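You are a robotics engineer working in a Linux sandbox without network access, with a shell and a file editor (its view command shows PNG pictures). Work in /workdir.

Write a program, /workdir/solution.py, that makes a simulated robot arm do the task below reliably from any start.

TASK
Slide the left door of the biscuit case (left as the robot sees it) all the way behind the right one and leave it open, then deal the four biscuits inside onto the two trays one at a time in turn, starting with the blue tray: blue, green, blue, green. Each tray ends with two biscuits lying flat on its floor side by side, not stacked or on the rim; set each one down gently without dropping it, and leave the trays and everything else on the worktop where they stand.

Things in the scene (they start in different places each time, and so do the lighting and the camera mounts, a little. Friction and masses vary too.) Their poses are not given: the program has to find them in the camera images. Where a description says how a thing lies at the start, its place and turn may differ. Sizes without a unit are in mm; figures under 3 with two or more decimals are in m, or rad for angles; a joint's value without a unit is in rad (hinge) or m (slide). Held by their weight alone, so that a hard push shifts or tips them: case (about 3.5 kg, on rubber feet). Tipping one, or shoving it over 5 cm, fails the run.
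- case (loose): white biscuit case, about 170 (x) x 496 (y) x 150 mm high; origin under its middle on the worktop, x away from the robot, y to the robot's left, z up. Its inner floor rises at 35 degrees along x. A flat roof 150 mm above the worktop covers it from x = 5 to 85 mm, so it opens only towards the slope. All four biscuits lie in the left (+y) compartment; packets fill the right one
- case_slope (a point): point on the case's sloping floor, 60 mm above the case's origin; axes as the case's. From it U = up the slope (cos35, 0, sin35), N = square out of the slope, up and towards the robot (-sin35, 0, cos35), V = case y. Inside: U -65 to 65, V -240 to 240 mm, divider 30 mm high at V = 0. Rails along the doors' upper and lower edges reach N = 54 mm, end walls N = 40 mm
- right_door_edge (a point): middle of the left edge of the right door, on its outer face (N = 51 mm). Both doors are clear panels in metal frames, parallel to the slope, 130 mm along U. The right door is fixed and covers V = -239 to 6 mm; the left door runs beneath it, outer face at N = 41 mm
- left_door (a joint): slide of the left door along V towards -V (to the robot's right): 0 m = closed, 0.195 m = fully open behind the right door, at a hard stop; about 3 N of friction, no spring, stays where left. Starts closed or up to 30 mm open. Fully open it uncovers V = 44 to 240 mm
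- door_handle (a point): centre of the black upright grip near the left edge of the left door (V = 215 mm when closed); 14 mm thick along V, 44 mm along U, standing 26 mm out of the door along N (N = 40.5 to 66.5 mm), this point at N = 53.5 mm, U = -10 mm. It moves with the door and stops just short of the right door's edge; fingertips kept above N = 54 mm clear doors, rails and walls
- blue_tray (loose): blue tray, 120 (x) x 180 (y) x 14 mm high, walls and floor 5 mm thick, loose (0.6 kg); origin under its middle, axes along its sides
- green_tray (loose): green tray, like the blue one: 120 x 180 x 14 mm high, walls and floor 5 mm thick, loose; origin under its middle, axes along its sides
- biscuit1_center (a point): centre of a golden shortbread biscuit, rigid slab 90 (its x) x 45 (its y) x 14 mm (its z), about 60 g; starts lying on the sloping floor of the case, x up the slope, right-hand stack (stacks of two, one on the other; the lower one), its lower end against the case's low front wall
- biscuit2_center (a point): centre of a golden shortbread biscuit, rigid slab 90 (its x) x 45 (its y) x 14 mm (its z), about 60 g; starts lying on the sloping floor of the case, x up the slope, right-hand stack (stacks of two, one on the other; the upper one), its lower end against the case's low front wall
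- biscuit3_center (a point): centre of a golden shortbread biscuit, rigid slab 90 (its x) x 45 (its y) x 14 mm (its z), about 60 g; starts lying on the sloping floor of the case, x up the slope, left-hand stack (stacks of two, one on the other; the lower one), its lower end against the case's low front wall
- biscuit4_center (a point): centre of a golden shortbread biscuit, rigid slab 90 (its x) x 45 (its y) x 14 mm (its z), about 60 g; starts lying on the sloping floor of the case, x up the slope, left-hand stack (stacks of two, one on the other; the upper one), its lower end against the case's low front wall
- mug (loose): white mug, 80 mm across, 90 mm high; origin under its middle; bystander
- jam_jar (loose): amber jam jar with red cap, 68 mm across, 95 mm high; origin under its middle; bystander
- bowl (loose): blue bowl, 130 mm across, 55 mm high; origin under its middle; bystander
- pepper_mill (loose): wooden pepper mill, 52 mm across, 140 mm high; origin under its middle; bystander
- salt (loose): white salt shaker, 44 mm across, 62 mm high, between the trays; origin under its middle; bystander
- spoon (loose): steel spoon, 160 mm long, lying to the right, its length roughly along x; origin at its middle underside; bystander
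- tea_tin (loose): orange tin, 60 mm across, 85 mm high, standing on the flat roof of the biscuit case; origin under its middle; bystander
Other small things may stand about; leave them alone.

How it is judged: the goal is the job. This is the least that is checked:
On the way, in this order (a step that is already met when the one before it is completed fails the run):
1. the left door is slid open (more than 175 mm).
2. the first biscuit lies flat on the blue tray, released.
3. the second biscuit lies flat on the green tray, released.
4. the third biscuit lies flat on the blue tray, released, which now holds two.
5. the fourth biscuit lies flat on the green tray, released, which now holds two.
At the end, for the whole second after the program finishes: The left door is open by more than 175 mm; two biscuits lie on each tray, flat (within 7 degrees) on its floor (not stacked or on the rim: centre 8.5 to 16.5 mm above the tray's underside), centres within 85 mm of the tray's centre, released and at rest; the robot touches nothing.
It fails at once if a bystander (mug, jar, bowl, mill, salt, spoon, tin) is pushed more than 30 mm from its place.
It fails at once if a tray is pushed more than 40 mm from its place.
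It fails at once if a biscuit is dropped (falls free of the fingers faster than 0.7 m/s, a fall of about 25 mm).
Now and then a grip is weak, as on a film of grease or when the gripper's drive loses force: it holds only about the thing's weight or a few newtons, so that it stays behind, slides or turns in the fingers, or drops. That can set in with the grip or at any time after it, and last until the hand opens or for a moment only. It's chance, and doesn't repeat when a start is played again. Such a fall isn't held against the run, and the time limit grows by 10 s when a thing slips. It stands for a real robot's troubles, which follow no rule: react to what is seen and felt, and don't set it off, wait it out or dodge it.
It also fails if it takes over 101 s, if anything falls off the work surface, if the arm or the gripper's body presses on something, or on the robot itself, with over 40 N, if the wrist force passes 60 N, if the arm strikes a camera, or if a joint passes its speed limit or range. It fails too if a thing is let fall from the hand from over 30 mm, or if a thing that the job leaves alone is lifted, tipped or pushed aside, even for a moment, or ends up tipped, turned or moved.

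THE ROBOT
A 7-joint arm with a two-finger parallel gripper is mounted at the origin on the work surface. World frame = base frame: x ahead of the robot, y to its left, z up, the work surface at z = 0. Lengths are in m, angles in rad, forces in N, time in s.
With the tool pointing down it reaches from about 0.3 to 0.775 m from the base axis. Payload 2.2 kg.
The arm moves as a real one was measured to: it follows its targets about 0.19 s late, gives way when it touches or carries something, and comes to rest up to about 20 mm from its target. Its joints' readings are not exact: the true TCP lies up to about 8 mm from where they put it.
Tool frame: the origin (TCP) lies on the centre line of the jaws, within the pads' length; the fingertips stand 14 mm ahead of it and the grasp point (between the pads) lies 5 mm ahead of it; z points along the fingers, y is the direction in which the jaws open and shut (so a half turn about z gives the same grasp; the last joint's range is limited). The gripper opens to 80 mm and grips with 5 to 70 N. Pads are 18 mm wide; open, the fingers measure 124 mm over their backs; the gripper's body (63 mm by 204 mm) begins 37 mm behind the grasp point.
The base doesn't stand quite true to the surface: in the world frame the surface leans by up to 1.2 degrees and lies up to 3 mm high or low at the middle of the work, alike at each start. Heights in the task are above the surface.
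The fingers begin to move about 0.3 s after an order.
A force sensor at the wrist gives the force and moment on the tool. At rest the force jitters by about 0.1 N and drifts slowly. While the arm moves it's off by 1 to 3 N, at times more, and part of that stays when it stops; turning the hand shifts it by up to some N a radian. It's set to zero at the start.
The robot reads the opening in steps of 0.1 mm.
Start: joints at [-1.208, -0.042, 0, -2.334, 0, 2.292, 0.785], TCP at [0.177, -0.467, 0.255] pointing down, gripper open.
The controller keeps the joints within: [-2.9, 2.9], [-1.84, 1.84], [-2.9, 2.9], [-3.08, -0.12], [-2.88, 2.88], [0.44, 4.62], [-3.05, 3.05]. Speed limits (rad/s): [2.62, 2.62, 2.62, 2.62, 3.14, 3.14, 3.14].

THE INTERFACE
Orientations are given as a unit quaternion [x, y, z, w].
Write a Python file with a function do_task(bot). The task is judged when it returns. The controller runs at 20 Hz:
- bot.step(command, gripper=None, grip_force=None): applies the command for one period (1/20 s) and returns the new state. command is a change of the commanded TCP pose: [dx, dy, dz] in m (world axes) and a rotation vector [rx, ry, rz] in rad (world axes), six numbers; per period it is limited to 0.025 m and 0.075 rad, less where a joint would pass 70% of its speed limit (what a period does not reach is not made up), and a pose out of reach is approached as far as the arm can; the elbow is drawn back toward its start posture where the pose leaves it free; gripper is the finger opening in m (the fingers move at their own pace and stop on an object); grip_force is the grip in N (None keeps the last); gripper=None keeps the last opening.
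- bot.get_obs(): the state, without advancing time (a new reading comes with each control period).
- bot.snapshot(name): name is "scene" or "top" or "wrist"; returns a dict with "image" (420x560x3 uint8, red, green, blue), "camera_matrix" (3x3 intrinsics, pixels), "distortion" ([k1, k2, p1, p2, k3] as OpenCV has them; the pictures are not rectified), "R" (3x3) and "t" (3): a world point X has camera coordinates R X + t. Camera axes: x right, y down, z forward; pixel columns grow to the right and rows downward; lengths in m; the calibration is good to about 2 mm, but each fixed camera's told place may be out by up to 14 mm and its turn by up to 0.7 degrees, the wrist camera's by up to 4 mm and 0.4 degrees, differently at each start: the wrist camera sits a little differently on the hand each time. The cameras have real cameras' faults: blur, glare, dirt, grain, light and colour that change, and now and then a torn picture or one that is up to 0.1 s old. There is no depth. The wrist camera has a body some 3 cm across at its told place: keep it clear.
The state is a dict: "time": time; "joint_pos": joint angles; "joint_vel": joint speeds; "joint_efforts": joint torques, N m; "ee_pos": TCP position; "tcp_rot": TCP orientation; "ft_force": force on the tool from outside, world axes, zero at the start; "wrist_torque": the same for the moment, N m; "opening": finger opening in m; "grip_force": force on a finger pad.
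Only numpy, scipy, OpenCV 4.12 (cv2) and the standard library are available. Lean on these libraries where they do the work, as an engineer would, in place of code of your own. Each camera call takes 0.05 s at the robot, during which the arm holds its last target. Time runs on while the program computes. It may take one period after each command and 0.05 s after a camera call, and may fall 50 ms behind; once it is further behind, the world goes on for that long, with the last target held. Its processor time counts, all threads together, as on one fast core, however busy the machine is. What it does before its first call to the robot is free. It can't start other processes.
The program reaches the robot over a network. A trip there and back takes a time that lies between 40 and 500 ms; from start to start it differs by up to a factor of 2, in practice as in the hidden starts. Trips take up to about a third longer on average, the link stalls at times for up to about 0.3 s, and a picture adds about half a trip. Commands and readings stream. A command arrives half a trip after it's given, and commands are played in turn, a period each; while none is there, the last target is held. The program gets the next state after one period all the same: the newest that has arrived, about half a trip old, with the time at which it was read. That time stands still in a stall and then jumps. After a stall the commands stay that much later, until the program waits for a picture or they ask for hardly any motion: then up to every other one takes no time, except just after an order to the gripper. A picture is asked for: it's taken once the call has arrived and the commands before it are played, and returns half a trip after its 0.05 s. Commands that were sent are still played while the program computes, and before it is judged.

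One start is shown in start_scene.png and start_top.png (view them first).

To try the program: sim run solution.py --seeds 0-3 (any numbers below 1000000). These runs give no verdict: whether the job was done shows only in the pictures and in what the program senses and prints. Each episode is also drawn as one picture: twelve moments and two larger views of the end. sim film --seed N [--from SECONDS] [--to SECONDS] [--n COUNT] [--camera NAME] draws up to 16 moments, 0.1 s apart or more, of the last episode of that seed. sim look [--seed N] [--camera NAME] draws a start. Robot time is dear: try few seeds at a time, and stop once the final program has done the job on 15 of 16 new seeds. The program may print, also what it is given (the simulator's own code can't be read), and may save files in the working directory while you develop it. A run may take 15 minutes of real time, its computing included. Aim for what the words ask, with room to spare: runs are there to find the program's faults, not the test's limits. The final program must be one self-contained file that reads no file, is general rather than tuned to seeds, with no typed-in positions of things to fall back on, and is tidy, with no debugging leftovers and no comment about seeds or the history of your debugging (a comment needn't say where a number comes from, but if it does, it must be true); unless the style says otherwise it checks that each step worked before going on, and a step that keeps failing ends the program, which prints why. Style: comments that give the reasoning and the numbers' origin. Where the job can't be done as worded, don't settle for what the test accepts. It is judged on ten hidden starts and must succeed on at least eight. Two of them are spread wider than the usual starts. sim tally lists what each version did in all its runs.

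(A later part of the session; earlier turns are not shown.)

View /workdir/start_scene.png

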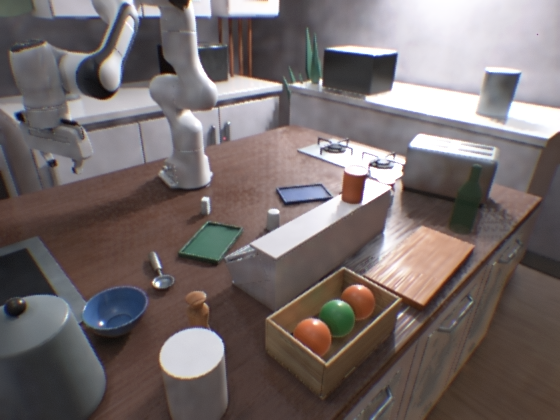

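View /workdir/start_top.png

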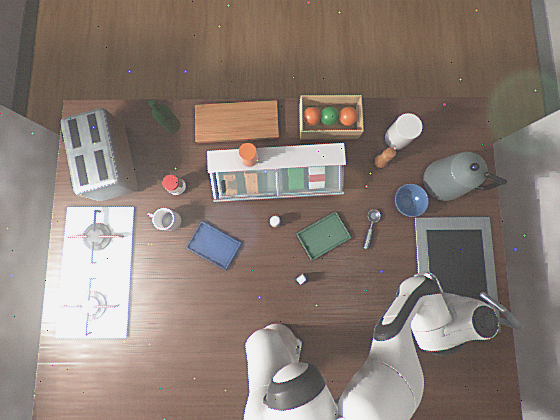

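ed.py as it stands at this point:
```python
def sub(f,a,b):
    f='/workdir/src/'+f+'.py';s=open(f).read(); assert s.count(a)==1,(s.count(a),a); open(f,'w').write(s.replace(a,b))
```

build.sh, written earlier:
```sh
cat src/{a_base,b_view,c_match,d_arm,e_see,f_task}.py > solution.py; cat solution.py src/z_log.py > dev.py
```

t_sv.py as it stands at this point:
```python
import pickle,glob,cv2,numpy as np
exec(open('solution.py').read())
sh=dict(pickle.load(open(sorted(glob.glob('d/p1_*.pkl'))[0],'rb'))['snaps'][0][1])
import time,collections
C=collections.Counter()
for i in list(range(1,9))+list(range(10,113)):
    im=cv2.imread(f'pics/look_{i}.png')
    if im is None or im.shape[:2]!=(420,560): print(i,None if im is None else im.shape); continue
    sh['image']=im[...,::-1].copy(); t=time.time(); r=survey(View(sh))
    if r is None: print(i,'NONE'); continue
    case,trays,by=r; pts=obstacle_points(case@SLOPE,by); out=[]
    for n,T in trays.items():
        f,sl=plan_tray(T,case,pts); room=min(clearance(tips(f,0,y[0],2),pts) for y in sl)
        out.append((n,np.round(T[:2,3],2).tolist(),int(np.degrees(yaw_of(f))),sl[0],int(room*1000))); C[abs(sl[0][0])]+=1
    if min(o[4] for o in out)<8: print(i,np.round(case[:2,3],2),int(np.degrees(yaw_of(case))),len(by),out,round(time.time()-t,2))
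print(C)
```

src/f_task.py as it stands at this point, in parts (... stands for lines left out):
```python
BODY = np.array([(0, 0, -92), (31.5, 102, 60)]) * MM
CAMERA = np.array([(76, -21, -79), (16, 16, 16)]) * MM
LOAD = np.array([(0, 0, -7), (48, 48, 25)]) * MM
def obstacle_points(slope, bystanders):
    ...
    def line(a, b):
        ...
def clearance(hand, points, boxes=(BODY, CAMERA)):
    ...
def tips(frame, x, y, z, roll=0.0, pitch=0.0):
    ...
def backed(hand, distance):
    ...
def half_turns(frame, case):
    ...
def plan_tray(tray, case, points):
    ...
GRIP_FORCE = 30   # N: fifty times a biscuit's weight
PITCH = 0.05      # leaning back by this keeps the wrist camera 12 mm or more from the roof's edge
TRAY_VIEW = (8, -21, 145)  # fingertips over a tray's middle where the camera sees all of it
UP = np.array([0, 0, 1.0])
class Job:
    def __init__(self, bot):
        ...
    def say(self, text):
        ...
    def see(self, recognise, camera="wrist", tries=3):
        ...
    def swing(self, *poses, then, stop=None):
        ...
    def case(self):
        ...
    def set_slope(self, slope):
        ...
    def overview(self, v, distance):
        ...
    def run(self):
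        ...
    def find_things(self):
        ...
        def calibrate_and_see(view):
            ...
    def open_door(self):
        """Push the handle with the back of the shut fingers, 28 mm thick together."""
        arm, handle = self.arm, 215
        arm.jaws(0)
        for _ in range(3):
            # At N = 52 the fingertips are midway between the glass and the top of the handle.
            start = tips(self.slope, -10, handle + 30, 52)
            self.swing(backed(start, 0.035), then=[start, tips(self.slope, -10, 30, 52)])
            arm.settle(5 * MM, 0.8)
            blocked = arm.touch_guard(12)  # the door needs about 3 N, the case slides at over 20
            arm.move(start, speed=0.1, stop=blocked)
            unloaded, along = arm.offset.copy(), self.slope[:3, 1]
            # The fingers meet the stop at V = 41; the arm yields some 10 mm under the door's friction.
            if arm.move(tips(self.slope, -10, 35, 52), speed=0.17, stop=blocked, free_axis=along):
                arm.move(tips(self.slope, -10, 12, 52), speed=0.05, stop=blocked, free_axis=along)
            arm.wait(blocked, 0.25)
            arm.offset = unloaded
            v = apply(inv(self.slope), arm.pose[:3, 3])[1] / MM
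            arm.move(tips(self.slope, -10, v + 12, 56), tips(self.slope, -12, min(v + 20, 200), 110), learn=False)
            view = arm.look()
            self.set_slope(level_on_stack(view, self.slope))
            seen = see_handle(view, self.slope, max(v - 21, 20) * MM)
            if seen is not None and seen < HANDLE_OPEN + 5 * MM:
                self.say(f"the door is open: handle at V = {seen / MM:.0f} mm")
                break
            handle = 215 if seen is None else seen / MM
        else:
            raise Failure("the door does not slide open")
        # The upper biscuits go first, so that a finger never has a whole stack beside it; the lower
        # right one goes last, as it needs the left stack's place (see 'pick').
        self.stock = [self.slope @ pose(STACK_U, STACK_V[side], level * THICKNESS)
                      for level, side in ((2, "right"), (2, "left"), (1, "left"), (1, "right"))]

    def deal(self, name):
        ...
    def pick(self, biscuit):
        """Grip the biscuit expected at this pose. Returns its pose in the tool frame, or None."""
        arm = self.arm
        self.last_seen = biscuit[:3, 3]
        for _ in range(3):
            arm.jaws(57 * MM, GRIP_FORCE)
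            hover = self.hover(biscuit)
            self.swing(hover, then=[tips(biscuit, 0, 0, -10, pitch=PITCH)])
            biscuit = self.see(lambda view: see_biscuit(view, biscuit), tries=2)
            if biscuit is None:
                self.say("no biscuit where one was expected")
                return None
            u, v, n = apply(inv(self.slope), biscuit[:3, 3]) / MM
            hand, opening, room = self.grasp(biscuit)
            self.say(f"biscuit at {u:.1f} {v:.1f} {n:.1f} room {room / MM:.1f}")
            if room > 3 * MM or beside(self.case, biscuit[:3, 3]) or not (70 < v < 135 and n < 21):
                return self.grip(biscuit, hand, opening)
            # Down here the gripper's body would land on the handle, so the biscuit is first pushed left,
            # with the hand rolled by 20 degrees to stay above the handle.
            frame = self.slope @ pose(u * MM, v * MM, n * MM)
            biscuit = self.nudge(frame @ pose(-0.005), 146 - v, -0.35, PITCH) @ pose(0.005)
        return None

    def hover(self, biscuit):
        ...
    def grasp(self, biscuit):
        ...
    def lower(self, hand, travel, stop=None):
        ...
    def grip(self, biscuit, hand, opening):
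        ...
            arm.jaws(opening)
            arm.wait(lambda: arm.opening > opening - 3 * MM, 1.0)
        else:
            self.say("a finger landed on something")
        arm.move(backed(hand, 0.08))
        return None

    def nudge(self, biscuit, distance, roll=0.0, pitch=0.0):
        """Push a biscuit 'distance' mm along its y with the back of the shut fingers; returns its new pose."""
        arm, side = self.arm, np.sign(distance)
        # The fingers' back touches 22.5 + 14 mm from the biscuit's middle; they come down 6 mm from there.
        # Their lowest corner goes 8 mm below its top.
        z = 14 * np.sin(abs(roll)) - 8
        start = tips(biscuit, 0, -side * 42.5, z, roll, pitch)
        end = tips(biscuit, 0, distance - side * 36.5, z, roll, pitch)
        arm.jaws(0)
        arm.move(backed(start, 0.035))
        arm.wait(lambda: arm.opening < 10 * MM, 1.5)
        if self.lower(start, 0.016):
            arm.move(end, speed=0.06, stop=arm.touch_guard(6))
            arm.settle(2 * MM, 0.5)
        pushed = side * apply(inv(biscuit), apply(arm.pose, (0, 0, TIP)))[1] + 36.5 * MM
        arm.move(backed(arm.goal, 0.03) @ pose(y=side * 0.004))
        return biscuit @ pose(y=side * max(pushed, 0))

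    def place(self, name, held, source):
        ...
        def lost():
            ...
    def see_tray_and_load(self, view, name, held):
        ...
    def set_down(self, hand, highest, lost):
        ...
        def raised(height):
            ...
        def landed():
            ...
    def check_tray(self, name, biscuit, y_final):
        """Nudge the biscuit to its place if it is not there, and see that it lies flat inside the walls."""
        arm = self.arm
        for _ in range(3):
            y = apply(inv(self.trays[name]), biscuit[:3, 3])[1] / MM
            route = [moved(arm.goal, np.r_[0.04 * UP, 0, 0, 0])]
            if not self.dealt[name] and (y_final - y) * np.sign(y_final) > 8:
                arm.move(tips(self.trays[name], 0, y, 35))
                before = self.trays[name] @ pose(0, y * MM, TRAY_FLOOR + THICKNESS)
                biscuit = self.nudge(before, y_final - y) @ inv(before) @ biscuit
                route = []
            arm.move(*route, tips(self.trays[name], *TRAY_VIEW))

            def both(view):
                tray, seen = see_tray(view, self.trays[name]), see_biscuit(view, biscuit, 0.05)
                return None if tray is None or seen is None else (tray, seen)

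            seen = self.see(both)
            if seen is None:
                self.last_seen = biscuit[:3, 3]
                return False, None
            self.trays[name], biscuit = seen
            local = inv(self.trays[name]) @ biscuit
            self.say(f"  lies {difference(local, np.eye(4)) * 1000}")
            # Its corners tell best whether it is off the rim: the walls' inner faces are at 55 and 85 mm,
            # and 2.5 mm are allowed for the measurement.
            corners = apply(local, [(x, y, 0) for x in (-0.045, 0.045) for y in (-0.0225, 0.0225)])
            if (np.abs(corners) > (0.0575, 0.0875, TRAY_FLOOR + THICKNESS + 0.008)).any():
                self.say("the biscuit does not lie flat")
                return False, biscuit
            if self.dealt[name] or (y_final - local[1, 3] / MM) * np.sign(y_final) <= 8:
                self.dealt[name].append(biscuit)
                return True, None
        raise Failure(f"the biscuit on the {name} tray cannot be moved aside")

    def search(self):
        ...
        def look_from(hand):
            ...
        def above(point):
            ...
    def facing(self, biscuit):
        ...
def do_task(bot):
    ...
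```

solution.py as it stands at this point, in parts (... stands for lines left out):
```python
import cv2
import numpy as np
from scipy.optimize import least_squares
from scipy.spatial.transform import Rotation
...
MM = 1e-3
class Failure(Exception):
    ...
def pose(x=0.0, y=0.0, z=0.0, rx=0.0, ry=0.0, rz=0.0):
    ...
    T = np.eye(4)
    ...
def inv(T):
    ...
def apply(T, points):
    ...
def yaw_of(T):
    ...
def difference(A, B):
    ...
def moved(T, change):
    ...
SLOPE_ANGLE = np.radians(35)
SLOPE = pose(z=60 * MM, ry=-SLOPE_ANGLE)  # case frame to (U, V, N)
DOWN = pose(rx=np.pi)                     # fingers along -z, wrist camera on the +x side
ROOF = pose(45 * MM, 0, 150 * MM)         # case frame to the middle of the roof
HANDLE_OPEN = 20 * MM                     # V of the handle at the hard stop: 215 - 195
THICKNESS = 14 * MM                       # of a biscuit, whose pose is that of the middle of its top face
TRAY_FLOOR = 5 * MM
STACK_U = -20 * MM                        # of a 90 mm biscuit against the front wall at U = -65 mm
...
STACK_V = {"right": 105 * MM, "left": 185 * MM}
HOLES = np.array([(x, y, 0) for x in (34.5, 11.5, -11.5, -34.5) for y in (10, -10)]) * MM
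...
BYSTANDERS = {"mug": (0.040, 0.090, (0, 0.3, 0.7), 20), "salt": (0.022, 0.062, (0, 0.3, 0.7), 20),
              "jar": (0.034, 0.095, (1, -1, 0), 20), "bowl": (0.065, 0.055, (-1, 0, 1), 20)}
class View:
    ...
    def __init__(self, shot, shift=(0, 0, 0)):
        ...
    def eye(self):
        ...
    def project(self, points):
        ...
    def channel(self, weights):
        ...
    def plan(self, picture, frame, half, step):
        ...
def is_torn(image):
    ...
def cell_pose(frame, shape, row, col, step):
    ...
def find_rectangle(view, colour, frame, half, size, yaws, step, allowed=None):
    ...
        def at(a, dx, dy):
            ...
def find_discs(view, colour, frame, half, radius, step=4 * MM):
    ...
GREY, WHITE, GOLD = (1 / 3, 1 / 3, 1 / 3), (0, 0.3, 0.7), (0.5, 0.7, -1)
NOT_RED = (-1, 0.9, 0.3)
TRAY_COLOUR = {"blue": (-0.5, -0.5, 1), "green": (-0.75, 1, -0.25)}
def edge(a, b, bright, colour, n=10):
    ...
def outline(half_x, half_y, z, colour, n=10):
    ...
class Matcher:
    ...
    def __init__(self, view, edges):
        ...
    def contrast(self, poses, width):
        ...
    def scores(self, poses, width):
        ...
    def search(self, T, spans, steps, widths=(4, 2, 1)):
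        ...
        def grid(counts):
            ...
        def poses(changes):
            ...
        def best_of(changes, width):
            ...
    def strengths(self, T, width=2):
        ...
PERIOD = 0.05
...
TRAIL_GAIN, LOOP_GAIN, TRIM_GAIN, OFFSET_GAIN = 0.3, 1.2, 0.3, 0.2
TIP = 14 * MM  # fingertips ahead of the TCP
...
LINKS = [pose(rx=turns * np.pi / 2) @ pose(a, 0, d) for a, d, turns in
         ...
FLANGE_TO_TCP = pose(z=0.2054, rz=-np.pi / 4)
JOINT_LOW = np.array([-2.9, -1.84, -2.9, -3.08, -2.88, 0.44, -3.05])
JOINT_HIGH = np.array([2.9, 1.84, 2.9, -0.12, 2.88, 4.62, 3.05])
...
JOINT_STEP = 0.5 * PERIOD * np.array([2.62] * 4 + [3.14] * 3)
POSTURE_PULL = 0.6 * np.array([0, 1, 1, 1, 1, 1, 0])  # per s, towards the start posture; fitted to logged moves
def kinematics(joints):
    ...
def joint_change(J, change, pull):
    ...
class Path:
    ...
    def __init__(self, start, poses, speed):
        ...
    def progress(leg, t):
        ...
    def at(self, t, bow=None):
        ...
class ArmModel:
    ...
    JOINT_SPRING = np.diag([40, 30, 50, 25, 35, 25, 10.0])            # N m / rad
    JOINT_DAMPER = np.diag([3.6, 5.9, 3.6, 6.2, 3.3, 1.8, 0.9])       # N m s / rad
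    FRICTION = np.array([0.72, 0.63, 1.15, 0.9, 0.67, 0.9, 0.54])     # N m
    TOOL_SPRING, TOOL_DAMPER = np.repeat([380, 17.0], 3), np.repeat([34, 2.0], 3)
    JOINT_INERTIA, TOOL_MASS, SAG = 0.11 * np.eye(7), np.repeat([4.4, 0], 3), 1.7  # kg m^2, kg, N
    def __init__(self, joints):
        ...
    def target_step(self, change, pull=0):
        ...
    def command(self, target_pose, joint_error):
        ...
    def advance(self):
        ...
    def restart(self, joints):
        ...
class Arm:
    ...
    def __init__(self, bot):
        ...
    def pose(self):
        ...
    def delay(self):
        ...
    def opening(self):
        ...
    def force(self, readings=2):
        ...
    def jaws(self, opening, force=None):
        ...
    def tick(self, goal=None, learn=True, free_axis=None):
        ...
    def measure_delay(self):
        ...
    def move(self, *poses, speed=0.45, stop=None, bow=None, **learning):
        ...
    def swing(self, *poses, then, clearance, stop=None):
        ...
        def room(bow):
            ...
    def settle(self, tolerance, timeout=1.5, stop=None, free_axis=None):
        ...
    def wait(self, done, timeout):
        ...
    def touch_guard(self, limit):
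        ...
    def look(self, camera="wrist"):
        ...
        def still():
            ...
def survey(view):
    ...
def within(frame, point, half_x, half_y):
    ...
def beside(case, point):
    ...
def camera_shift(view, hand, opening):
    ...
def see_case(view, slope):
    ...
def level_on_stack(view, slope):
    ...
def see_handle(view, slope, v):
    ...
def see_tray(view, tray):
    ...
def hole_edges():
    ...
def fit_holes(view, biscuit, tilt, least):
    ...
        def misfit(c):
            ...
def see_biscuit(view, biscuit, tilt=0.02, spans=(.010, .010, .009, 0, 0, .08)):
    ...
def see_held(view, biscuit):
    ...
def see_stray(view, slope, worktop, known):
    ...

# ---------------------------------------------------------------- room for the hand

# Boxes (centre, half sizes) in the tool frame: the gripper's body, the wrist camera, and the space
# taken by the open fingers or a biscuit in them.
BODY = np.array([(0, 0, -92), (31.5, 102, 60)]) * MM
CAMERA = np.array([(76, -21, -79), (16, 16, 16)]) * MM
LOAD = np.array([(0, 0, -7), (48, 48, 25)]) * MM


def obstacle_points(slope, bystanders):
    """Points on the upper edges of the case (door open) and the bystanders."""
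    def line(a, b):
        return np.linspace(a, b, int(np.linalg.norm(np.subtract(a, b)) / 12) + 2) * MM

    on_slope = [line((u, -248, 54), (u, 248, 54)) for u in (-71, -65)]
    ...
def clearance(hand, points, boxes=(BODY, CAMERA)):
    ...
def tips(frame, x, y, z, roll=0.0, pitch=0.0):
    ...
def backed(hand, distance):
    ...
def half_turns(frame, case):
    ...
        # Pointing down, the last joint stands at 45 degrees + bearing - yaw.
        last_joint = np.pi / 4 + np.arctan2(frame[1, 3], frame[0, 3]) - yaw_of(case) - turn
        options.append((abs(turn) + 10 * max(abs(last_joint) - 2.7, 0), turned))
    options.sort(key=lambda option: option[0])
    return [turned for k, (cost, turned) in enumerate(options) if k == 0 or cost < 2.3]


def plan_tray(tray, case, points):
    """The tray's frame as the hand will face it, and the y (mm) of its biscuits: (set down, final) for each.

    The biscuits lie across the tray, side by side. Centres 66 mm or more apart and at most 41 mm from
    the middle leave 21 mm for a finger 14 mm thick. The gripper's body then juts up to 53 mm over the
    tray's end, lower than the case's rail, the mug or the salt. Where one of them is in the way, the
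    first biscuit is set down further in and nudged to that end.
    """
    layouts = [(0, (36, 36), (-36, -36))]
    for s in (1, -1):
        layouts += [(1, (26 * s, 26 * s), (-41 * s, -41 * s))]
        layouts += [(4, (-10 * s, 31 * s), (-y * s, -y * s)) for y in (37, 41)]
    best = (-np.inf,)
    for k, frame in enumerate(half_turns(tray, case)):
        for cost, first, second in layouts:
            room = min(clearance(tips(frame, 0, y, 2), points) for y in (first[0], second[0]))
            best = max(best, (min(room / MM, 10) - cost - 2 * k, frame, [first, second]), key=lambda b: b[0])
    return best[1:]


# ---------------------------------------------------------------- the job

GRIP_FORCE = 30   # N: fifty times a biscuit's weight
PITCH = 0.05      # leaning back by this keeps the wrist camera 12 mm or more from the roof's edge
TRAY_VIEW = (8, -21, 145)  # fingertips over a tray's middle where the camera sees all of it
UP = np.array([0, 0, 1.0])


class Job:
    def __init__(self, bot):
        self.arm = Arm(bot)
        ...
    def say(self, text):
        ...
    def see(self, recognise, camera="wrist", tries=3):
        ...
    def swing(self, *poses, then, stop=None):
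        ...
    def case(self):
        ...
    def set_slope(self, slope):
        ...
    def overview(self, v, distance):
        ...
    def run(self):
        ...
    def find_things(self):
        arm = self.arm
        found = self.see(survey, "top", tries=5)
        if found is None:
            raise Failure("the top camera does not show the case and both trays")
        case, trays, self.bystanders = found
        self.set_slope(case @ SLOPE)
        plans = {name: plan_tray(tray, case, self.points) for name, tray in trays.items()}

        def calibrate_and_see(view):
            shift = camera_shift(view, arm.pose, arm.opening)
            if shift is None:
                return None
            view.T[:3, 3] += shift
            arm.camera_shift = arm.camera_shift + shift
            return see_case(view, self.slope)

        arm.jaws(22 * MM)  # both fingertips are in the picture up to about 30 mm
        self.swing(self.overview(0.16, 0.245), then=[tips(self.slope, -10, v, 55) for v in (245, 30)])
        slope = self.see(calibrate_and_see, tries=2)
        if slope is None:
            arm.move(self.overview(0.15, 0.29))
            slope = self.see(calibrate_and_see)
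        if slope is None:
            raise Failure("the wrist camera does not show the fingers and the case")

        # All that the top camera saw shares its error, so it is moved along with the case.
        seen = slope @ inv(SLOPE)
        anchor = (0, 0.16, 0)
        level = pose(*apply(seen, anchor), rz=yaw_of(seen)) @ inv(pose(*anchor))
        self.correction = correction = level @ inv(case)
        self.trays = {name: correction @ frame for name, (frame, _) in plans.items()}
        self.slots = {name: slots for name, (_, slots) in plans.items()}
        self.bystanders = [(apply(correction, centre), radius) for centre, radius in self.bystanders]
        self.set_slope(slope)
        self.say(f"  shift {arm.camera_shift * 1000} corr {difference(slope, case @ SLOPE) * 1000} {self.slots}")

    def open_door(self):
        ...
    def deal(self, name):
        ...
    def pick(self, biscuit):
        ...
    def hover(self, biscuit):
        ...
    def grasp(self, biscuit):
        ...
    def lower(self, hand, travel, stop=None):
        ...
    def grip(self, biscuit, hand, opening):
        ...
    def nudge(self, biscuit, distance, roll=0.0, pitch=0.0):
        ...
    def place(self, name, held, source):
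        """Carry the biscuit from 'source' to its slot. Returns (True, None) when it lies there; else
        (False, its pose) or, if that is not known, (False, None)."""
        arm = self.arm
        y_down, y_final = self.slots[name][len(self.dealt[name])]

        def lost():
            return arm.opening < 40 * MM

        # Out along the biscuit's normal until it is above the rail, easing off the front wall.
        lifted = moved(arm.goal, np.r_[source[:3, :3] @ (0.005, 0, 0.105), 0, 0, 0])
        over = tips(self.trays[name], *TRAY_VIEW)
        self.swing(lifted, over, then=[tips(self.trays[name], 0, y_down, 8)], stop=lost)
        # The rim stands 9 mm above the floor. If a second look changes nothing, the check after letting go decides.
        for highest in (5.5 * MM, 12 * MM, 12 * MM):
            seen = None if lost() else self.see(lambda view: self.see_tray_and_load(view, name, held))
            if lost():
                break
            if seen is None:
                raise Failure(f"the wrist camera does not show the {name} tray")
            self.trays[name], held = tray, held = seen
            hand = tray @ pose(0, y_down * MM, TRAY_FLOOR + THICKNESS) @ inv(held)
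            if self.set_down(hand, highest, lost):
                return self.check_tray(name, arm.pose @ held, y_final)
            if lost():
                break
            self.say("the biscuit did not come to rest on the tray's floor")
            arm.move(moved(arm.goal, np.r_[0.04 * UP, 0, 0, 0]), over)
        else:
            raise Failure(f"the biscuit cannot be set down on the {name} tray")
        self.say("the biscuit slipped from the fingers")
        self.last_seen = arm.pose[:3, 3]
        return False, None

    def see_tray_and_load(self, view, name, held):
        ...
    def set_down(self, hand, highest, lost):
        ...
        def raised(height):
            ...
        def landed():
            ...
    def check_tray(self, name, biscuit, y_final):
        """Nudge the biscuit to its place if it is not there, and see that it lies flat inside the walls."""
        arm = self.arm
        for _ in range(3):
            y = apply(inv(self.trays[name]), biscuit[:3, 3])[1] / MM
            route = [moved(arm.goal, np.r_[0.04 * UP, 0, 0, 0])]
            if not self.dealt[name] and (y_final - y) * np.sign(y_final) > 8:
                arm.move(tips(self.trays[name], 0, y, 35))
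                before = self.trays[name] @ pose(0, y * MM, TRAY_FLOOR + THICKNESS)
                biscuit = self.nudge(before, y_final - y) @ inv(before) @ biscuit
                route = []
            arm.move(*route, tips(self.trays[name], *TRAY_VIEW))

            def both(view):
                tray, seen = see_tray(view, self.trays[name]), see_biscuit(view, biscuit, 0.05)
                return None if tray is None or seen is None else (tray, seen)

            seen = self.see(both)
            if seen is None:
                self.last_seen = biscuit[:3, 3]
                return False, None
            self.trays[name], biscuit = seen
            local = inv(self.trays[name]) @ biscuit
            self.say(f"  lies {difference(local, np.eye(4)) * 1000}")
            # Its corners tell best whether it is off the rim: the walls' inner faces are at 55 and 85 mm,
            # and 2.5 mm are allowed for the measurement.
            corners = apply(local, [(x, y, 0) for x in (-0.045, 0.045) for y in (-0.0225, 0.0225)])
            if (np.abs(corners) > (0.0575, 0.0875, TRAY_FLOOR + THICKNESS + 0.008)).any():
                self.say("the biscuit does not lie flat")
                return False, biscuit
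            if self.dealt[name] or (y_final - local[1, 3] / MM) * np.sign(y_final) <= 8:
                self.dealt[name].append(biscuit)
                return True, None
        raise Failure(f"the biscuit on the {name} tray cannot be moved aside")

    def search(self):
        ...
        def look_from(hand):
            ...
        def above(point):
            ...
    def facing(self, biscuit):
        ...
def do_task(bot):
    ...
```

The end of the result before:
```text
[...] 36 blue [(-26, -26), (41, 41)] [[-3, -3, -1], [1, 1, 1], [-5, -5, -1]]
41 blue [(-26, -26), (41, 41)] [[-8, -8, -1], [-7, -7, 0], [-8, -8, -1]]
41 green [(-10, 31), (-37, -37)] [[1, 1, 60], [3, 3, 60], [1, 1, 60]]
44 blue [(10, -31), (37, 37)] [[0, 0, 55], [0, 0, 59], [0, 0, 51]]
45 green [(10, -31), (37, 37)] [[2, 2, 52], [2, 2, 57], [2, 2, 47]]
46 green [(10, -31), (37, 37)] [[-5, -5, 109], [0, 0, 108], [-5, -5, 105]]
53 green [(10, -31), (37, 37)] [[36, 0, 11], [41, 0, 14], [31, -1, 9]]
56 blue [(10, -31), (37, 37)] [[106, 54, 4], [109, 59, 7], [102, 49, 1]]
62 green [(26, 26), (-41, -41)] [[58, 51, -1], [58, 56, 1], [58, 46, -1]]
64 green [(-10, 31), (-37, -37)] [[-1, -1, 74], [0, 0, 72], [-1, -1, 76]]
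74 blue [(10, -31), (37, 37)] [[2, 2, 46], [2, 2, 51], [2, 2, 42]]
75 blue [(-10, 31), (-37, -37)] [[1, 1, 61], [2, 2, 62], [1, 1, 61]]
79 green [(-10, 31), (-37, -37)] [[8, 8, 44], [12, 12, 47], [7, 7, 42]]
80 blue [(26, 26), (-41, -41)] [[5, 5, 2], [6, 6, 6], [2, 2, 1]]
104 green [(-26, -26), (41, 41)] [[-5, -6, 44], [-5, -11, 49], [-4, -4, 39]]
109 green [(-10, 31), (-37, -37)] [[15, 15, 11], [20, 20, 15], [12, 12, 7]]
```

```bash
cd /workdir && cat > e3.py <<'E'
from ed import sub
import re
s=open('src/f_task.py').read()
a=s.index('def plan_tray('); b=s.index('# ---------------------------------------------------------------- the job')
s=s[:a]+'''def lying(x, y, roll=0.0, pitch=0.0):
    """Pose in a tray's frame of a biscuit at (x, y) mm with its lowest edge on the floor."""
    z = TRAY_FLOOR + THICKNESS + 22.5 * MM * abs(roll) + 45 * MM * abs(pitch)
    return pose(x * MM, y * MM, z, rx=roll) @ pose(ry=-pitch)


def plan_tray(tray, case, points):
    """The tray's frame as the hand will face it, and for each biscuit its set-down pose and final y (mm).

    The biscuits lie across the tray, side by side. Centres 66 mm or more apart and at most 41 mm from
    the middle leave 21 mm for a finger 14 mm thick. The gripper's body then juts up to 53 mm over the
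    tray's end, lower than the case's rail, the mug or the salt. Where one of them is in the way, the
    first biscuit is set down further in and nudged to that end. Where that is not enough, a biscuit
    touches down on one edge with the hand leaning away; its middle then has under 5 mm left to sink.
    """
    layouts = [(0, 36, 36, -36)]  # cost; y of the first biscuit, set down and final; y of the second
    for s in (1, -1):
        layouts += [(1, 26 * s, 26 * s, -41 * s), (4, -10 * s, 31 * s, -37 * s)]
    leans = sorted((abs(x) / 4 + 30 * abs(roll) + 50 * pitch, x, roll, pitch) for x in (0, -4, 4)
                   for roll, pitch in ((0, 0), (0.1, 0), (-0.1, 0), (0, 0.06), (0.1, 0.06), (-0.1, 0.06)))

    def best_at(frame, y):
        """Score (mm of room up to 10, less the cost) and pose of the best set-down at y."""
        best = (-np.inf,)
        for cost, x, roll, pitch in leans:
            if 10 - cost > best[0]:
                down = lying(x, y, roll, pitch)
                room = clearance(tips(frame @ down, 0, 0, -13, pitch=PITCH), points)
                best = max(best, (min(room / MM, 10) - cost, down), key=lambda b: b[0])
        return best

    plans = []
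    for k, frame in enumerate(half_turns(tray, case)):
        for cost, y_down, y_final, y_second in layouts:
            (score1, first), (score2, second) = best_at(frame, y_down), best_at(frame, y_second)
            plans.append((min(score1, score2) - cost - 2 * k, frame, [(first, y_final), (second, y_second)]))
    return max(plans, key=lambda plan: plan[0])[1:]


'''+s[b:]
open('src/f_task.py','w').write(s)
sub('f_task','''PITCH = 0.05      # leaning back by this keeps the wrist camera 12 mm or more from the roof's edge
''','')
sub('f_task','''LOAD = np.array([(0, 0, -7), (48, 48, 25)]) * MM
''','''LOAD = np.array([(0, 0, -7), (48, 48, 25)]) * MM
PITCH = 0.05  # the hand grips leaning back by this, to keep the wrist camera away from the roof's edge
''')
sub('f_task','y_down, y_final = self.slots','down, y_final = self.slots')
sub('f_task','then=[tips(self.trays[name], 0, y_down, 8)]','then=[tips(self.trays[name] @ down, 0, 0, -11)]')
sub('f_task','''            hand = tray @ pose(0, y_down * MM, TRAY_FLOOR + THICKNESS) @ inv(held)
            if self.set_down(hand, highest, lost):
                return self.check_tray(name, arm.pose @ held, y_final)
''','''            if self.set_down(tray @ down @ inv(held), highest, lost):
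                return self.check_tray(name, arm.pose @ held @ inv(down) @ lying(*down[:2, 3] / MM), y_final)
''')
sub('f_task','before = self.trays[name] @ pose(0, y * MM, TRAY_FLOOR + THICKNESS)','before = self.trays[name] @ lying(0, y)')
sub('f_task',"{self.slots}\")","{ {n: [(np.round(difference(T, np.eye(4)) * 1000), y) for T, y in s] for n, s in self.slots.items()} }\")")
E
python3 e3.py; bash build.sh; cat > t_sv.py <<'E'
import pickle,glob,cv2,numpy as np
exec(open('solution.py').read())
sh=dict(pickle.load(open(sorted(glob.glob('d/p1_*.pkl'))[0],'rb'))['snaps'][0][1])
import time,collections
C=collections.Counter()
for i in list(range(1,9))+list(range(10,113)):
    im=cv2.imread(f'pics/look_{i}.png')
    sh['image']=im[...,::-1].copy(); r=survey(View(sh))
    case,trays,by=r; pts=obstacle_points(case@SLOPE,by); out=[]
    for n,T in trays.items():
        t=time.time(); f,sl=plan_tray(T,case,pts); t=time.time()-t
        room=min(clearance(tips(f@D,0,0,-13,0,PITCH),pts) for D,y in sl)
        d=[np.round(difference(D,np.eye(4))*1000)[[0,1,3,4]].astype(int).tolist() for D,y in sl]
        tilt=any(x[2] or x[3] for x in d); C[abs(d[0][1]),tilt]+=1
        if room<0.007 or (tilt and i<60): print(i,n,int(np.degrees(yaw_of(f))),d,int(room*1000),round(t,2))
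print(C)
E
python3 t_sv.py
```

```text
27 blue 87 [[0, 10, -100, 0], [0, 37, 0, 0]] 5 0.04
28 blue 63 [[-4, 36, 0, -60], [0, -36, 0, 0]] 8 0.02
36 blue 46 [[-4, 10, 0, 0], [0, 37, 100, -60]] 7 0.03
41 blue 52 [[0, 10, 100, -60], [-4, 37, 100, -60]] 10 0.03
41 green -85 [[0, -10, 100, 0], [0, -37, 0, 0]] 5 0.04
44 blue 70 [[0, 10, -100, 0], [0, 37, 0, 0]] 3 0.04
44 green 76 [[0, -26, -100, 0], [0, 41, 0, 0]] 10 0.01
45 green 70 [[0, 10, -100, 0], [0, 37, 0, 0]] 6 0.02
46 green 74 [[0, 10, -100, 0], [0, 37, 0, 0]] 1 0.02
53 green 13 [[0, 36, 0, 0], [0, -36, -100, 0]] 5 0.02
56 blue 42 [[0, 36, 0, 0], [0, -36, 100, -60]] 9 0.02
64 green -64 [[0, -10, 100, -60], [0, -37, 0, 0]] 6 0.04
74 blue 81 [[0, 10, -100, 0], [0, 37, 0, 0]] 6 0.02
75 blue -86 [[0, -10, 100, 0], [0, -37, 0, 0]] 5 0.04
104 green 16 [[0, -26, -100, 0], [4, 41, 0, 0]] -4 0.02
Counter({(36, False): 155, (10, False): 35, (26, False): 14, (10, True): 10, (36, True): 4, (26, True): 4})
```

```bash
cd /workdir && cat > e4.py <<'E'
from ed import sub
sub('f_task','''def plan_tray(''','''def stroke(biscuit, distance, roll, pitch):
    """First and last hand pose for pushing a biscuit 'distance' mm along its y with the shut fingers."""
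    # The fingers' back touches 22.5 + 14 mm from the biscuit's middle; they come down 6 mm from there.
    # Their lowest corner goes 9 mm below its top.
    side, z = np.sign(distance), 14 * np.sin(abs(roll)) - 9
    return [tips(biscuit, 0, y, z, roll, pitch) for y in (-side * 42.5, distance - side * 36.5)]


def plan_stroke(biscuit, distance, points):
    """Score (mm of room up to 10, less a cost for leaning) and poses of the best push on a tray."""
    strokes = [(10 * abs(roll) + 10 * pitch, stroke(biscuit, distance, roll, pitch))
               for roll in (0, 0.1, -0.1) for pitch in (0, 0.15)]
    return max(((min(10, *(clearance(hand, points) / MM for hand in hands)) - cost, hands)
                for cost, hands in strokes), key=lambda option: option[0])


def plan_tray(''')
sub('f_task','''            plans.append((min(score1, score2) - cost''','''            if y_down != y_final:
                score1 = min(score1, plan_stroke(frame @ lying(0, y_down), y_final - y_down, points)[0])
            plans.append((min(score1, score2) - cost''')
s=open('src/f_task.py').read()
a=s.index('    def nudge('); b=s.index('        arm.jaws(0)\n        arm.move(backed(start')
s=s[:a]+'''    def nudge(self, biscuit, start, end):
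        """Push a biscuit along its y with the back of the shut fingers; returns its new pose."""
        arm, side = self.arm, np.sign((end - start)[:3, 3] @ biscuit[:3, 1])
'''+s[b:]
open('src/f_task.py','w').write(s)
sub('f_task','''            biscuit = self.nudge(frame @ pose(-0.005), 146 - v, -0.35, PITCH) @ pose(0.005)
''','''            biscuit = self.nudge(frame, *stroke(frame @ pose(-0.005), 146 - v, -0.35, PITCH))
''')
sub('f_task','''                biscuit = self.nudge(before, y_final - y) @ inv(before) @ biscuit
''','''                _, hands = plan_stroke(before, y_final - y, self.points)
                biscuit = self.nudge(before, *hands) @ inv(before) @ biscuit
''')
sub('f_task',"arm.move(backed(arm.goal, 0.03) @ pose(y=side * 0.004))","arm.move(backed(arm.goal, 0.03) @ pose(y=side * 0.004))  # up and off the biscuit")
E
python3 e4.py; bash build.sh; sed -i 's/        d=\[np.round/        if abs(sl[0][0][1,3]*1000-sl[0][1])>1: room=min(room,plan_stroke(f@lying(0,sl[0][0][1,3]*1000),sl[0][1]-sl[0][0][1,3]*1000,pts)[0]\/1000)\n&/' t_sv.py; python3 t_sv.py; sim run dev.py --seeds 100,44,39,34
```

```text
27 blue 87 [[0, 10, -100, 0], [0, 37, 0, 0]] 4 0.04
28 blue 63 [[-4, 36, 0, -60], [0, -36, 0, 0]] 8 0.02
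36 blue 46 [[-4, 10, 0, 0], [0, 37, 100, -60]] 7 0.03
41 blue 52 [[0, 10, 100, -60], [-4, 37, 100, -60]] 8 0.03
41 green -85 [[0, -10, 100, 0], [0, -37, 0, 0]] 5 0.04
44 blue 70 [[0, 10, -100, 0], [0, 37, 0, 0]] 2 0.05
44 green 76 [[0, -26, -100, 0], [0, 41, 0, 0]] 10 0.02
45 green 70 [[0, 10, -100, 0], [0, 37, 0, 0]] 5 0.02
46 green 74 [[0, 10, -100, 0], [0, 37, 0, 0]] 1 0.02
53 green 13 [[0, 36, 0, 0], [0, -36, -100, 0]] 5 0.02
56 blue 42 [[0, 36, 0, 0], [0, -36, 100, -60]] 9 0.02
64 green -64 [[0, -10, 100, -60], [0, -37, 0, 0]] 3 0.04
74 blue 81 [[0, 10, -100, 0], [0, 37, 0, 0]] 4 0.02
75 blue -86 [[0, -10, 100, 0], [0, -37, 0, 0]] 4 0.05
104 green 16 [[0, -26, -100, 0], [4, 41, 0, 0]] -4 0.03
Counter({(36, False): 155, (10, False): 35, (26, False): 14, (10, True): 10, (36, True): 4, (26, True): 4})
seed 100: ran (72.82 s, 2.12 s of it while the program computed)
  peaks (forces smoothed over 0.04 s; joint_speed as a share of its limit): {'wrist_N': 12.33, 'joint_speed': 0.67}
  printed:
      3.9 s    shift [1.7 2.  0.1] corr [10.9 23.2 10.8 -1.4 -0.3  2. ] {'blue': [(array([ 0., 36., 19.,  0.,  0.,  0.]), 36), (array([  0., -36.,  19.,   0.,   0.,   0.]), -36)], 'green': [(array([  0., -10.,  19.,   0.,   0.,   0.]), 31), (array([  0., -37.,  19.,   0.,   0.,   0.]), -37)]}
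     10.5 s  the door is open: handle at V = 21 mm
     11.8 s  biscuit at -19.9 99.6 28.3 room 5.0
     13.7 s    lowered [-0.   1.2 -0.4] [-0.1 -0.2 -0.2] touched False
     16.8 s    held [  -1.2   -1.5    4.8 -124.4   21.5    8.2] [ 0.  -1.5  9.9]
     16.8 s    tray [ -1.6  -6.7  -8.   -0.9 -32.1   1.9]
     19.4 s    down [-1.7  0.5 -0.8 -1.1 -3.3  2.9] True
     21.7 s    lies [ 1.2 32.7 18.9  1.8  6.2  3. ]
     21.7 s  biscuit 1 lies on the blue tray
     24.2 s  biscuit at -19.3 184.7 28.8 room 12.2
     26.0 s    lowered [ 0.3  0.3 -0.7] [ 0. -0. -0.] touched False
     29.2 s    held [ -0.7  -0.9   0.3 -13.4  17.    3.2] [ 0.6 -0.9  3.8]
     29.2 s    tray [-0.1  4.2 -1.7 -0.3 -6.8 -3.7]
     32.0 s    down [-1.2 -1.3 -1.7  0.4  0.4  1.7] True
     35.0 s    lowered [ 0.   0.5 -0.6] [-0.1  0.1 -0. ] touched False
     38.3 s    lies [  0.6  37.   19.6 -14.6  -7.6  -6.1]
     38.3 s  biscuit 2 lies on the green tray
     40.7 s  biscuit at -19.4 186.3 15.0 room 8.6
     42.8 s    lowered [-0.3  0.1 -1.2] [ 0.1  0.  -0.1] touched False
     46.4 s    held [-0.6 -1.6  0.   5.5  4.4 10.9] [ 1.1 -1.6  4. ]
     46.4 s    tray [ -0.1   0.4   0.  -11.6   2.7   1.1]
     49.1 s    down [-0.3 -0.3 -0.9 -0.2 -1.9  2.1] True
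     51.3 s    lies [  2.4 -39.6  18.5   2.6  15.9   8.4]
     51.3 s  biscuit 3 lies on the blue tray
     53.8 s  biscuit at -19.4 102.2 14.3 room -3.4
     56.9 s    lowered [-0.4  0.8 -0.3] [-0.2  0.  -0.1] touched False
     60.6 s  biscuit at -19.6 148.7 14.7 room 6.9
     62.9 s    lowered [ 0.  -0.4 -1.2] [ 0.  -0.   0.1] touched False
     66.2 s    held [ -1.3  -1.2   0.2 -10.7  10.5  -0.9] [-0.2 -1.2  4.3]
     66.2 s    tray [  0.2   0.6   0.5 -13.5  26.    3.6]
     69.0 s    down [-1.3 -1.2 -1.3 -0.6 -0.5  1.7] True
     71.2 s    lies [  1.9 -35.3  18.7  -5.3   8.9  -1.3]
     71.2 s  biscuit 4 lies on the green tray
    saved d/r_17570200045.pkl delay [5, 3, 5, 4, 5, 6, 4, 4]
seed 44: ran (74.53 s, 1.72 s of it while the program computed)
  peaks (forces smoothed over 0.04 s; joint_speed as a share of its limit): {'wrist_N': 12.46, 'joint_speed': 0.48}
  printed:
      3.3 s    shift [-1.5  0.1 -2.8] corr [-1.9  0.6  9.9 -6.4 -0.9  9.2] {'blue': [(array([ 0., 36., 19.,  0.,  0.,  0.]), 36), (array([  0., -36.,  19.,   0.,   0.,   0.]), -36)], 'green': [(array([   0.,   10.,   24., -100.,  -60.,    3.]), -31), (array([ 0., 37., 19.,  0.,  0.,  0.]), 37)]}
     10.3 s  the door is open: handle at V = 21 mm
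     11.6 s  biscuit at -19.5 103.0 27.8 room 5.3
     13.4 s    lowered [ 0.2  0.8 -0.4] [-0.5 -0.1  0.1] touched False
     16.8 s    held [-0.2  0.5  0.2  0.1 -2.5  3.9] [1.2 0.5 4.5]
     16.8 s    tray [-6.5 -9.4 -5.8 -1.  -2.4  1.2]
     19.4 s    down [-0.5  0.3 -1.5 -1.7 -3.7 -0.9] True
     21.8 s    lies [ -1.4  32.3  18.7   6.3 -13.6   1.3]
     21.8 s  biscuit 1 lies on the blue tray
     24.5 s  biscuit at -17.6 187.7 28.6 room 13.0
     27.2 s    lowered [ 0.1 -0.1 -1.3] [-0. -0. -0.] touched False
     30.5 s    held [-0.8  0.3 -0.1  3.7  2.8  3.4] [0.3 0.3 3.9]
     30.5 s    tray [ 2.6  1.6 -1.7 16.   1.2  3.1]
     33.2 s    down [ 1.  -0.2 -2.7 -0.9 -1.   6. ] True
     36.6 s    lowered [-0.7 -0.2 -0.9] [-0.1  0.   0.2] touched False
     40.0 s    lies [ -0.4 -33.8  18.5   1.1 -12.7  19.4]
     40.0 s  biscuit 2 lies on the green tray
     42.3 s  biscuit at -17.3 188.1 14.8 room 7.9
     44.8 s    lowered [-0.1  0.1 -1.3] [-0.  0. -0.] touched False
     48.2 s    held [-0.7 -0.1  0.2  2.1 -4.7  2.2] [ 0.5 -0.1  4.3]
     48.2 s    tray [ 0.6 -0.2  0.2 15.3  2.2 -0.6]
     51.0 s    down [-1.5  0.7 -1.2 -1.1  0.4  3.6] True
     53.4 s    lies [ -0.1 -39.   18.4   2.8 -10.5   0.7]
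     53.4 s  biscuit 3 lies on the blue tray
     55.9 s  biscuit at -19.0 104.3 13.8 room -3.9
     58.4 s    lowered [ 0.8 -0.2 -0.9] [-0.1 -0.2  0. ] touched False
     61.8 s  biscuit at -18.6 146.7 14.1 room 6.0
     64.0 s    lowered [ 0.5 -0.3 -0.6] [ 0.4 -0.6 -0.2] touched False
     67.7 s    held [-0.3  0.  -0.2 -1.7  0.5  1. ] [0.3 0.  1.4]
     67.7 s    tray [ 0.6  0.6  0.  12.9 17.7  0.1]
     70.6 s    down [ 0.5  0.  -0.7  0.3  0.2  2.6] True
     73.0 s    lies [  0.2  32.   19.    5.5 -14.4   1.5]
     73.0 s  biscuit 4 lies on the green tray
    saved d/r_17570788666.pkl delay [5, 3, 8, 8, 4, 5, 5, 8]
seed 39: ran (82.63 s, 2.04 s of it while the program computed)
  peaks (forces smoothed over 0.04 s; joint_speed as a share of its limit): {'wrist_N': 12.72, 'joint_speed': 0.48}
  printed:
      3.7 s    shift [ 2.1 -2.2 -0.6] corr [ 3.3  3.5 14.3 -7.9  0.7 11.3] {'blue': [(array([ -4.,  10.,  22.,   0., -60.,   0.]), -31), (array([ -4.,  37.,  22.,   0., -60.,   0.]), 37)], 'green': [(array([  0., -10.,  19.,   0.,   0.,   0.]), 31), (array([  0., -37.,  19.,   0.,   0.,   0.]), -37)]}
     11.0 s  the door is open: handle at V = 22 mm
     12.1 s  biscuit at -20.1 104.4 27.9 room 4.2
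     14.4 s    lowered [ 0.6 -0.5 -1. ] [ 0.1 -0.  -0.1] touched False
     18.2 s    held [ -0.8   0.7  -1.9 -97.8  -2.   -4.1] [1.2 0.7 3.1]
     18.2 s    tray [  5.2   3.3  -4.2   4.1 -16.8 -13.1]
     21.2 s    down [ 0.  -0.  -3.7 -0.1  0.2  1.4] True
     24.7 s    lowered [-0.8  0.7 -0.6] [-0.   0.   0.4] touched False
     28.1 s    lies [ -0.9 -33.9  19.2   4.5   2.1   6.7]
     28.1 s  biscuit 1 lies on the blue tray
     30.9 s  biscuit at -19.2 189.7 29.2 room 11.1
     33.1 s    lowered [-0.6 -0.1 -1. ] [-0.1  0.   0.1] touched False
     36.9 s    held [ -1.    0.7   0.5 -10.    9.6  -5.3] [0.2 0.7 4.2]
     36.9 s    tray [-1.   2.  -9.  11.7 -4.5 -5. ]
     39.6 s    down [-2.8  0.8 -1.   1.6  1.   3.3] True
     42.8 s    lowered [ 1.1 -0.5  0.1] [-0.1 -0.   0.3] touched False
     46.0 s    lies [  4.6  32.7  19.6   2.6  -1.7 -35.4]
     46.0 s  biscuit 2 lies on the green tray
     48.8 s  biscuit at -20.2 182.3 14.9 room 7.9
     51.6 s    lowered [ 0.  -0.6 -1.1] [0.1 0.  0.1] touched False
     55.2 s    held [ 0.1  0.1 -0.1 -5.1 -6.8  2.3] [2.1 0.1 3.9]
     55.2 s    tray [ 0.7  0.6  0.3 -2.  13.1  2.2]
     58.1 s    down [ 0.2  0.3 -1.1  0.   1.3 -3.2] True
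     60.5 s    lies [-1.7 33.2 18.9 -0.7  3.8  1.5]
     60.5 s  biscuit 3 lies on the blue tray
     63.2 s  biscuit at -19.6 105.4 14.1 room -4.5
     66.2 s    lowered [-0.6 -0.7 -0.5] [0.2 0.1 0. ] touched False
     69.4 s  biscuit at -19.7 147.4 14.8 room 5.1
     72.0 s    lowered [ 0.1  0.3 -1.1] [ 0.  0. -0.] touched False
     75.6 s    held [ -0.8   0.6   1.  -18.5   7.8  -6.5] [0.8 0.6 4.5]
     75.6 s    tray [ 0.5  0.3  0.5  7.7 17.7  1.4]
     78.5 s    down [ 0.1 -1.2 -2.4 -0.7 -1.1  8.9] True
     81.1 s    lies [  4.5 -31.9  19.1   0.8   0.4  -4.8]
     81.1 s  biscuit 4 lies on the green tray
    saved d/r_17582189233.pkl delay [5, 4, 8, 5, 7, 6, 5, 5, 4]
seed 34: ran (74.26 s, 2.07 s of it while the program computed)
  peaks (forces smoothed over 0.04 s; joint_speed as a share of its limit): {'wrist_N': 12.98, 'joint_speed': 0.58}
  printed:
      3.8 s    shift [-0.8  1.8  0.1] corr [11.2 13.3 10.9 -4.3  0.3  6.1] {'blue': [(array([   0.,  -26.,   24., -100.,  -60.,    3.]), -26), (array([ -4.,  41.,  22.,   0., -60.,   0.]), 41)], 'green': [(array([ 0., 36., 19.,  0.,  0.,  0.]), 36), (array([  0., -36.,  19.,   0.,   0.,   0.]), -36)]}
     10.7 s  the door is open: handle at V = 20 mm
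     11.9 s  biscuit at -20.0 105.1 28.2 room 5.0
     14.6 s    lowered [-0.1  0.3 -1.2] [ 0.2  0.  -0.3] touched False
     18.2 s    held [  -1.2    0.3    5.  -124.5    9.    -8. ] [1.  0.3 9.8]
     18.2 s    tray [  2.5  -1.1  -1.2  18.2 -10.5   9.4]
     21.1 s    down [-1.8 -1.1 -2.7  0.5 -1.1  1.4] True
     23.5 s    lies [  1.3 -30.5  18.5   8.3 -12.7   1. ]
     23.5 s  biscuit 1 lies on the blue tray
     26.0 s  biscuit at -19.4 181.1 29.2 room 11.1
     27.9 s    lowered [ 0.5 -0.3 -0.7] [-0.1 -0.   0.2] touched False
     31.7 s    held [-0.4 -0.1  0.1 -5.9 17.  -4.2] [ 1.5 -0.1  3.5]
     31.7 s    tray [ -4.3  -8.8  -7.7   3.  -27.7   7.5]
     34.2 s    down [-1.9  0.6 -0.  -3.3 -3.2  4.7] True
     36.7 s    lies [-0.6 32.5 19.1 -6.6  2.5 -1.3]
     36.7 s  biscuit 2 lies on the green tray
     39.7 s  biscuit at -18.0 176.4 15.1 room 8.4
     42.5 s    lowered [ 0.1 -0.  -1.2] [0.2 0.1 0.1] touched False
     46.2 s    held [-0.3  0.5 -0.3 -1.6 12.5 -2.4] [2.2 0.5 2.6]
     46.2 s    tray [ 0.7  0.1  0.3 23.1 10.   1. ]
     49.9 s    down [-0.1 -0.2 -2.4 -0.4 -0.1  0.1] True
     52.5 s    lies [ 0.2 36.7 18.8  1.  11.1 -0.6]
     52.5 s  biscuit 3 lies on the blue tray
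     55.1 s  biscuit at -19.2 103.6 14.5 room -4.0
     58.3 s    lowered [-1.6 -1.1 -0.1] [ 0.2  0.1 -0. ] touched False
     61.8 s  biscuit at -19.5 149.9 15.2 room 6.7
     63.8 s    lowered [ 0.4 -0.2 -1. ] [0.  0.  0.1] touched False
     67.3 s    held [-1.  -0.5  0.7 -3.5 10.  -1.3] [ 1.  -0.5  4.1]
     67.3 s    tray [ 0.1 -0.  -0.5 16.8 -0.2 -2.2]
     70.2 s    down [-0.7  0.2 -3.7 -3.3 -5.6  2.5] True
     72.6 s    lies [  2.2 -42.5  19.2  -3.7   3.4  -8.8]
     72.6 s  biscuit 4 lies on the green tray
    saved d/r_17576012485.pkl delay [5, 5, 9, 5, 6, 7, 6]
seed 34 drawn, picture: /workdir/pics/film_26_34.png
seed 39 drawn, picture: /workdir/pics/film_26_39.png
seed 44 drawn, picture: /workdir/pics/film_26_44.png
seed 100 drawn, picture: /workdir/pics/film_26_100.png
4 run
```

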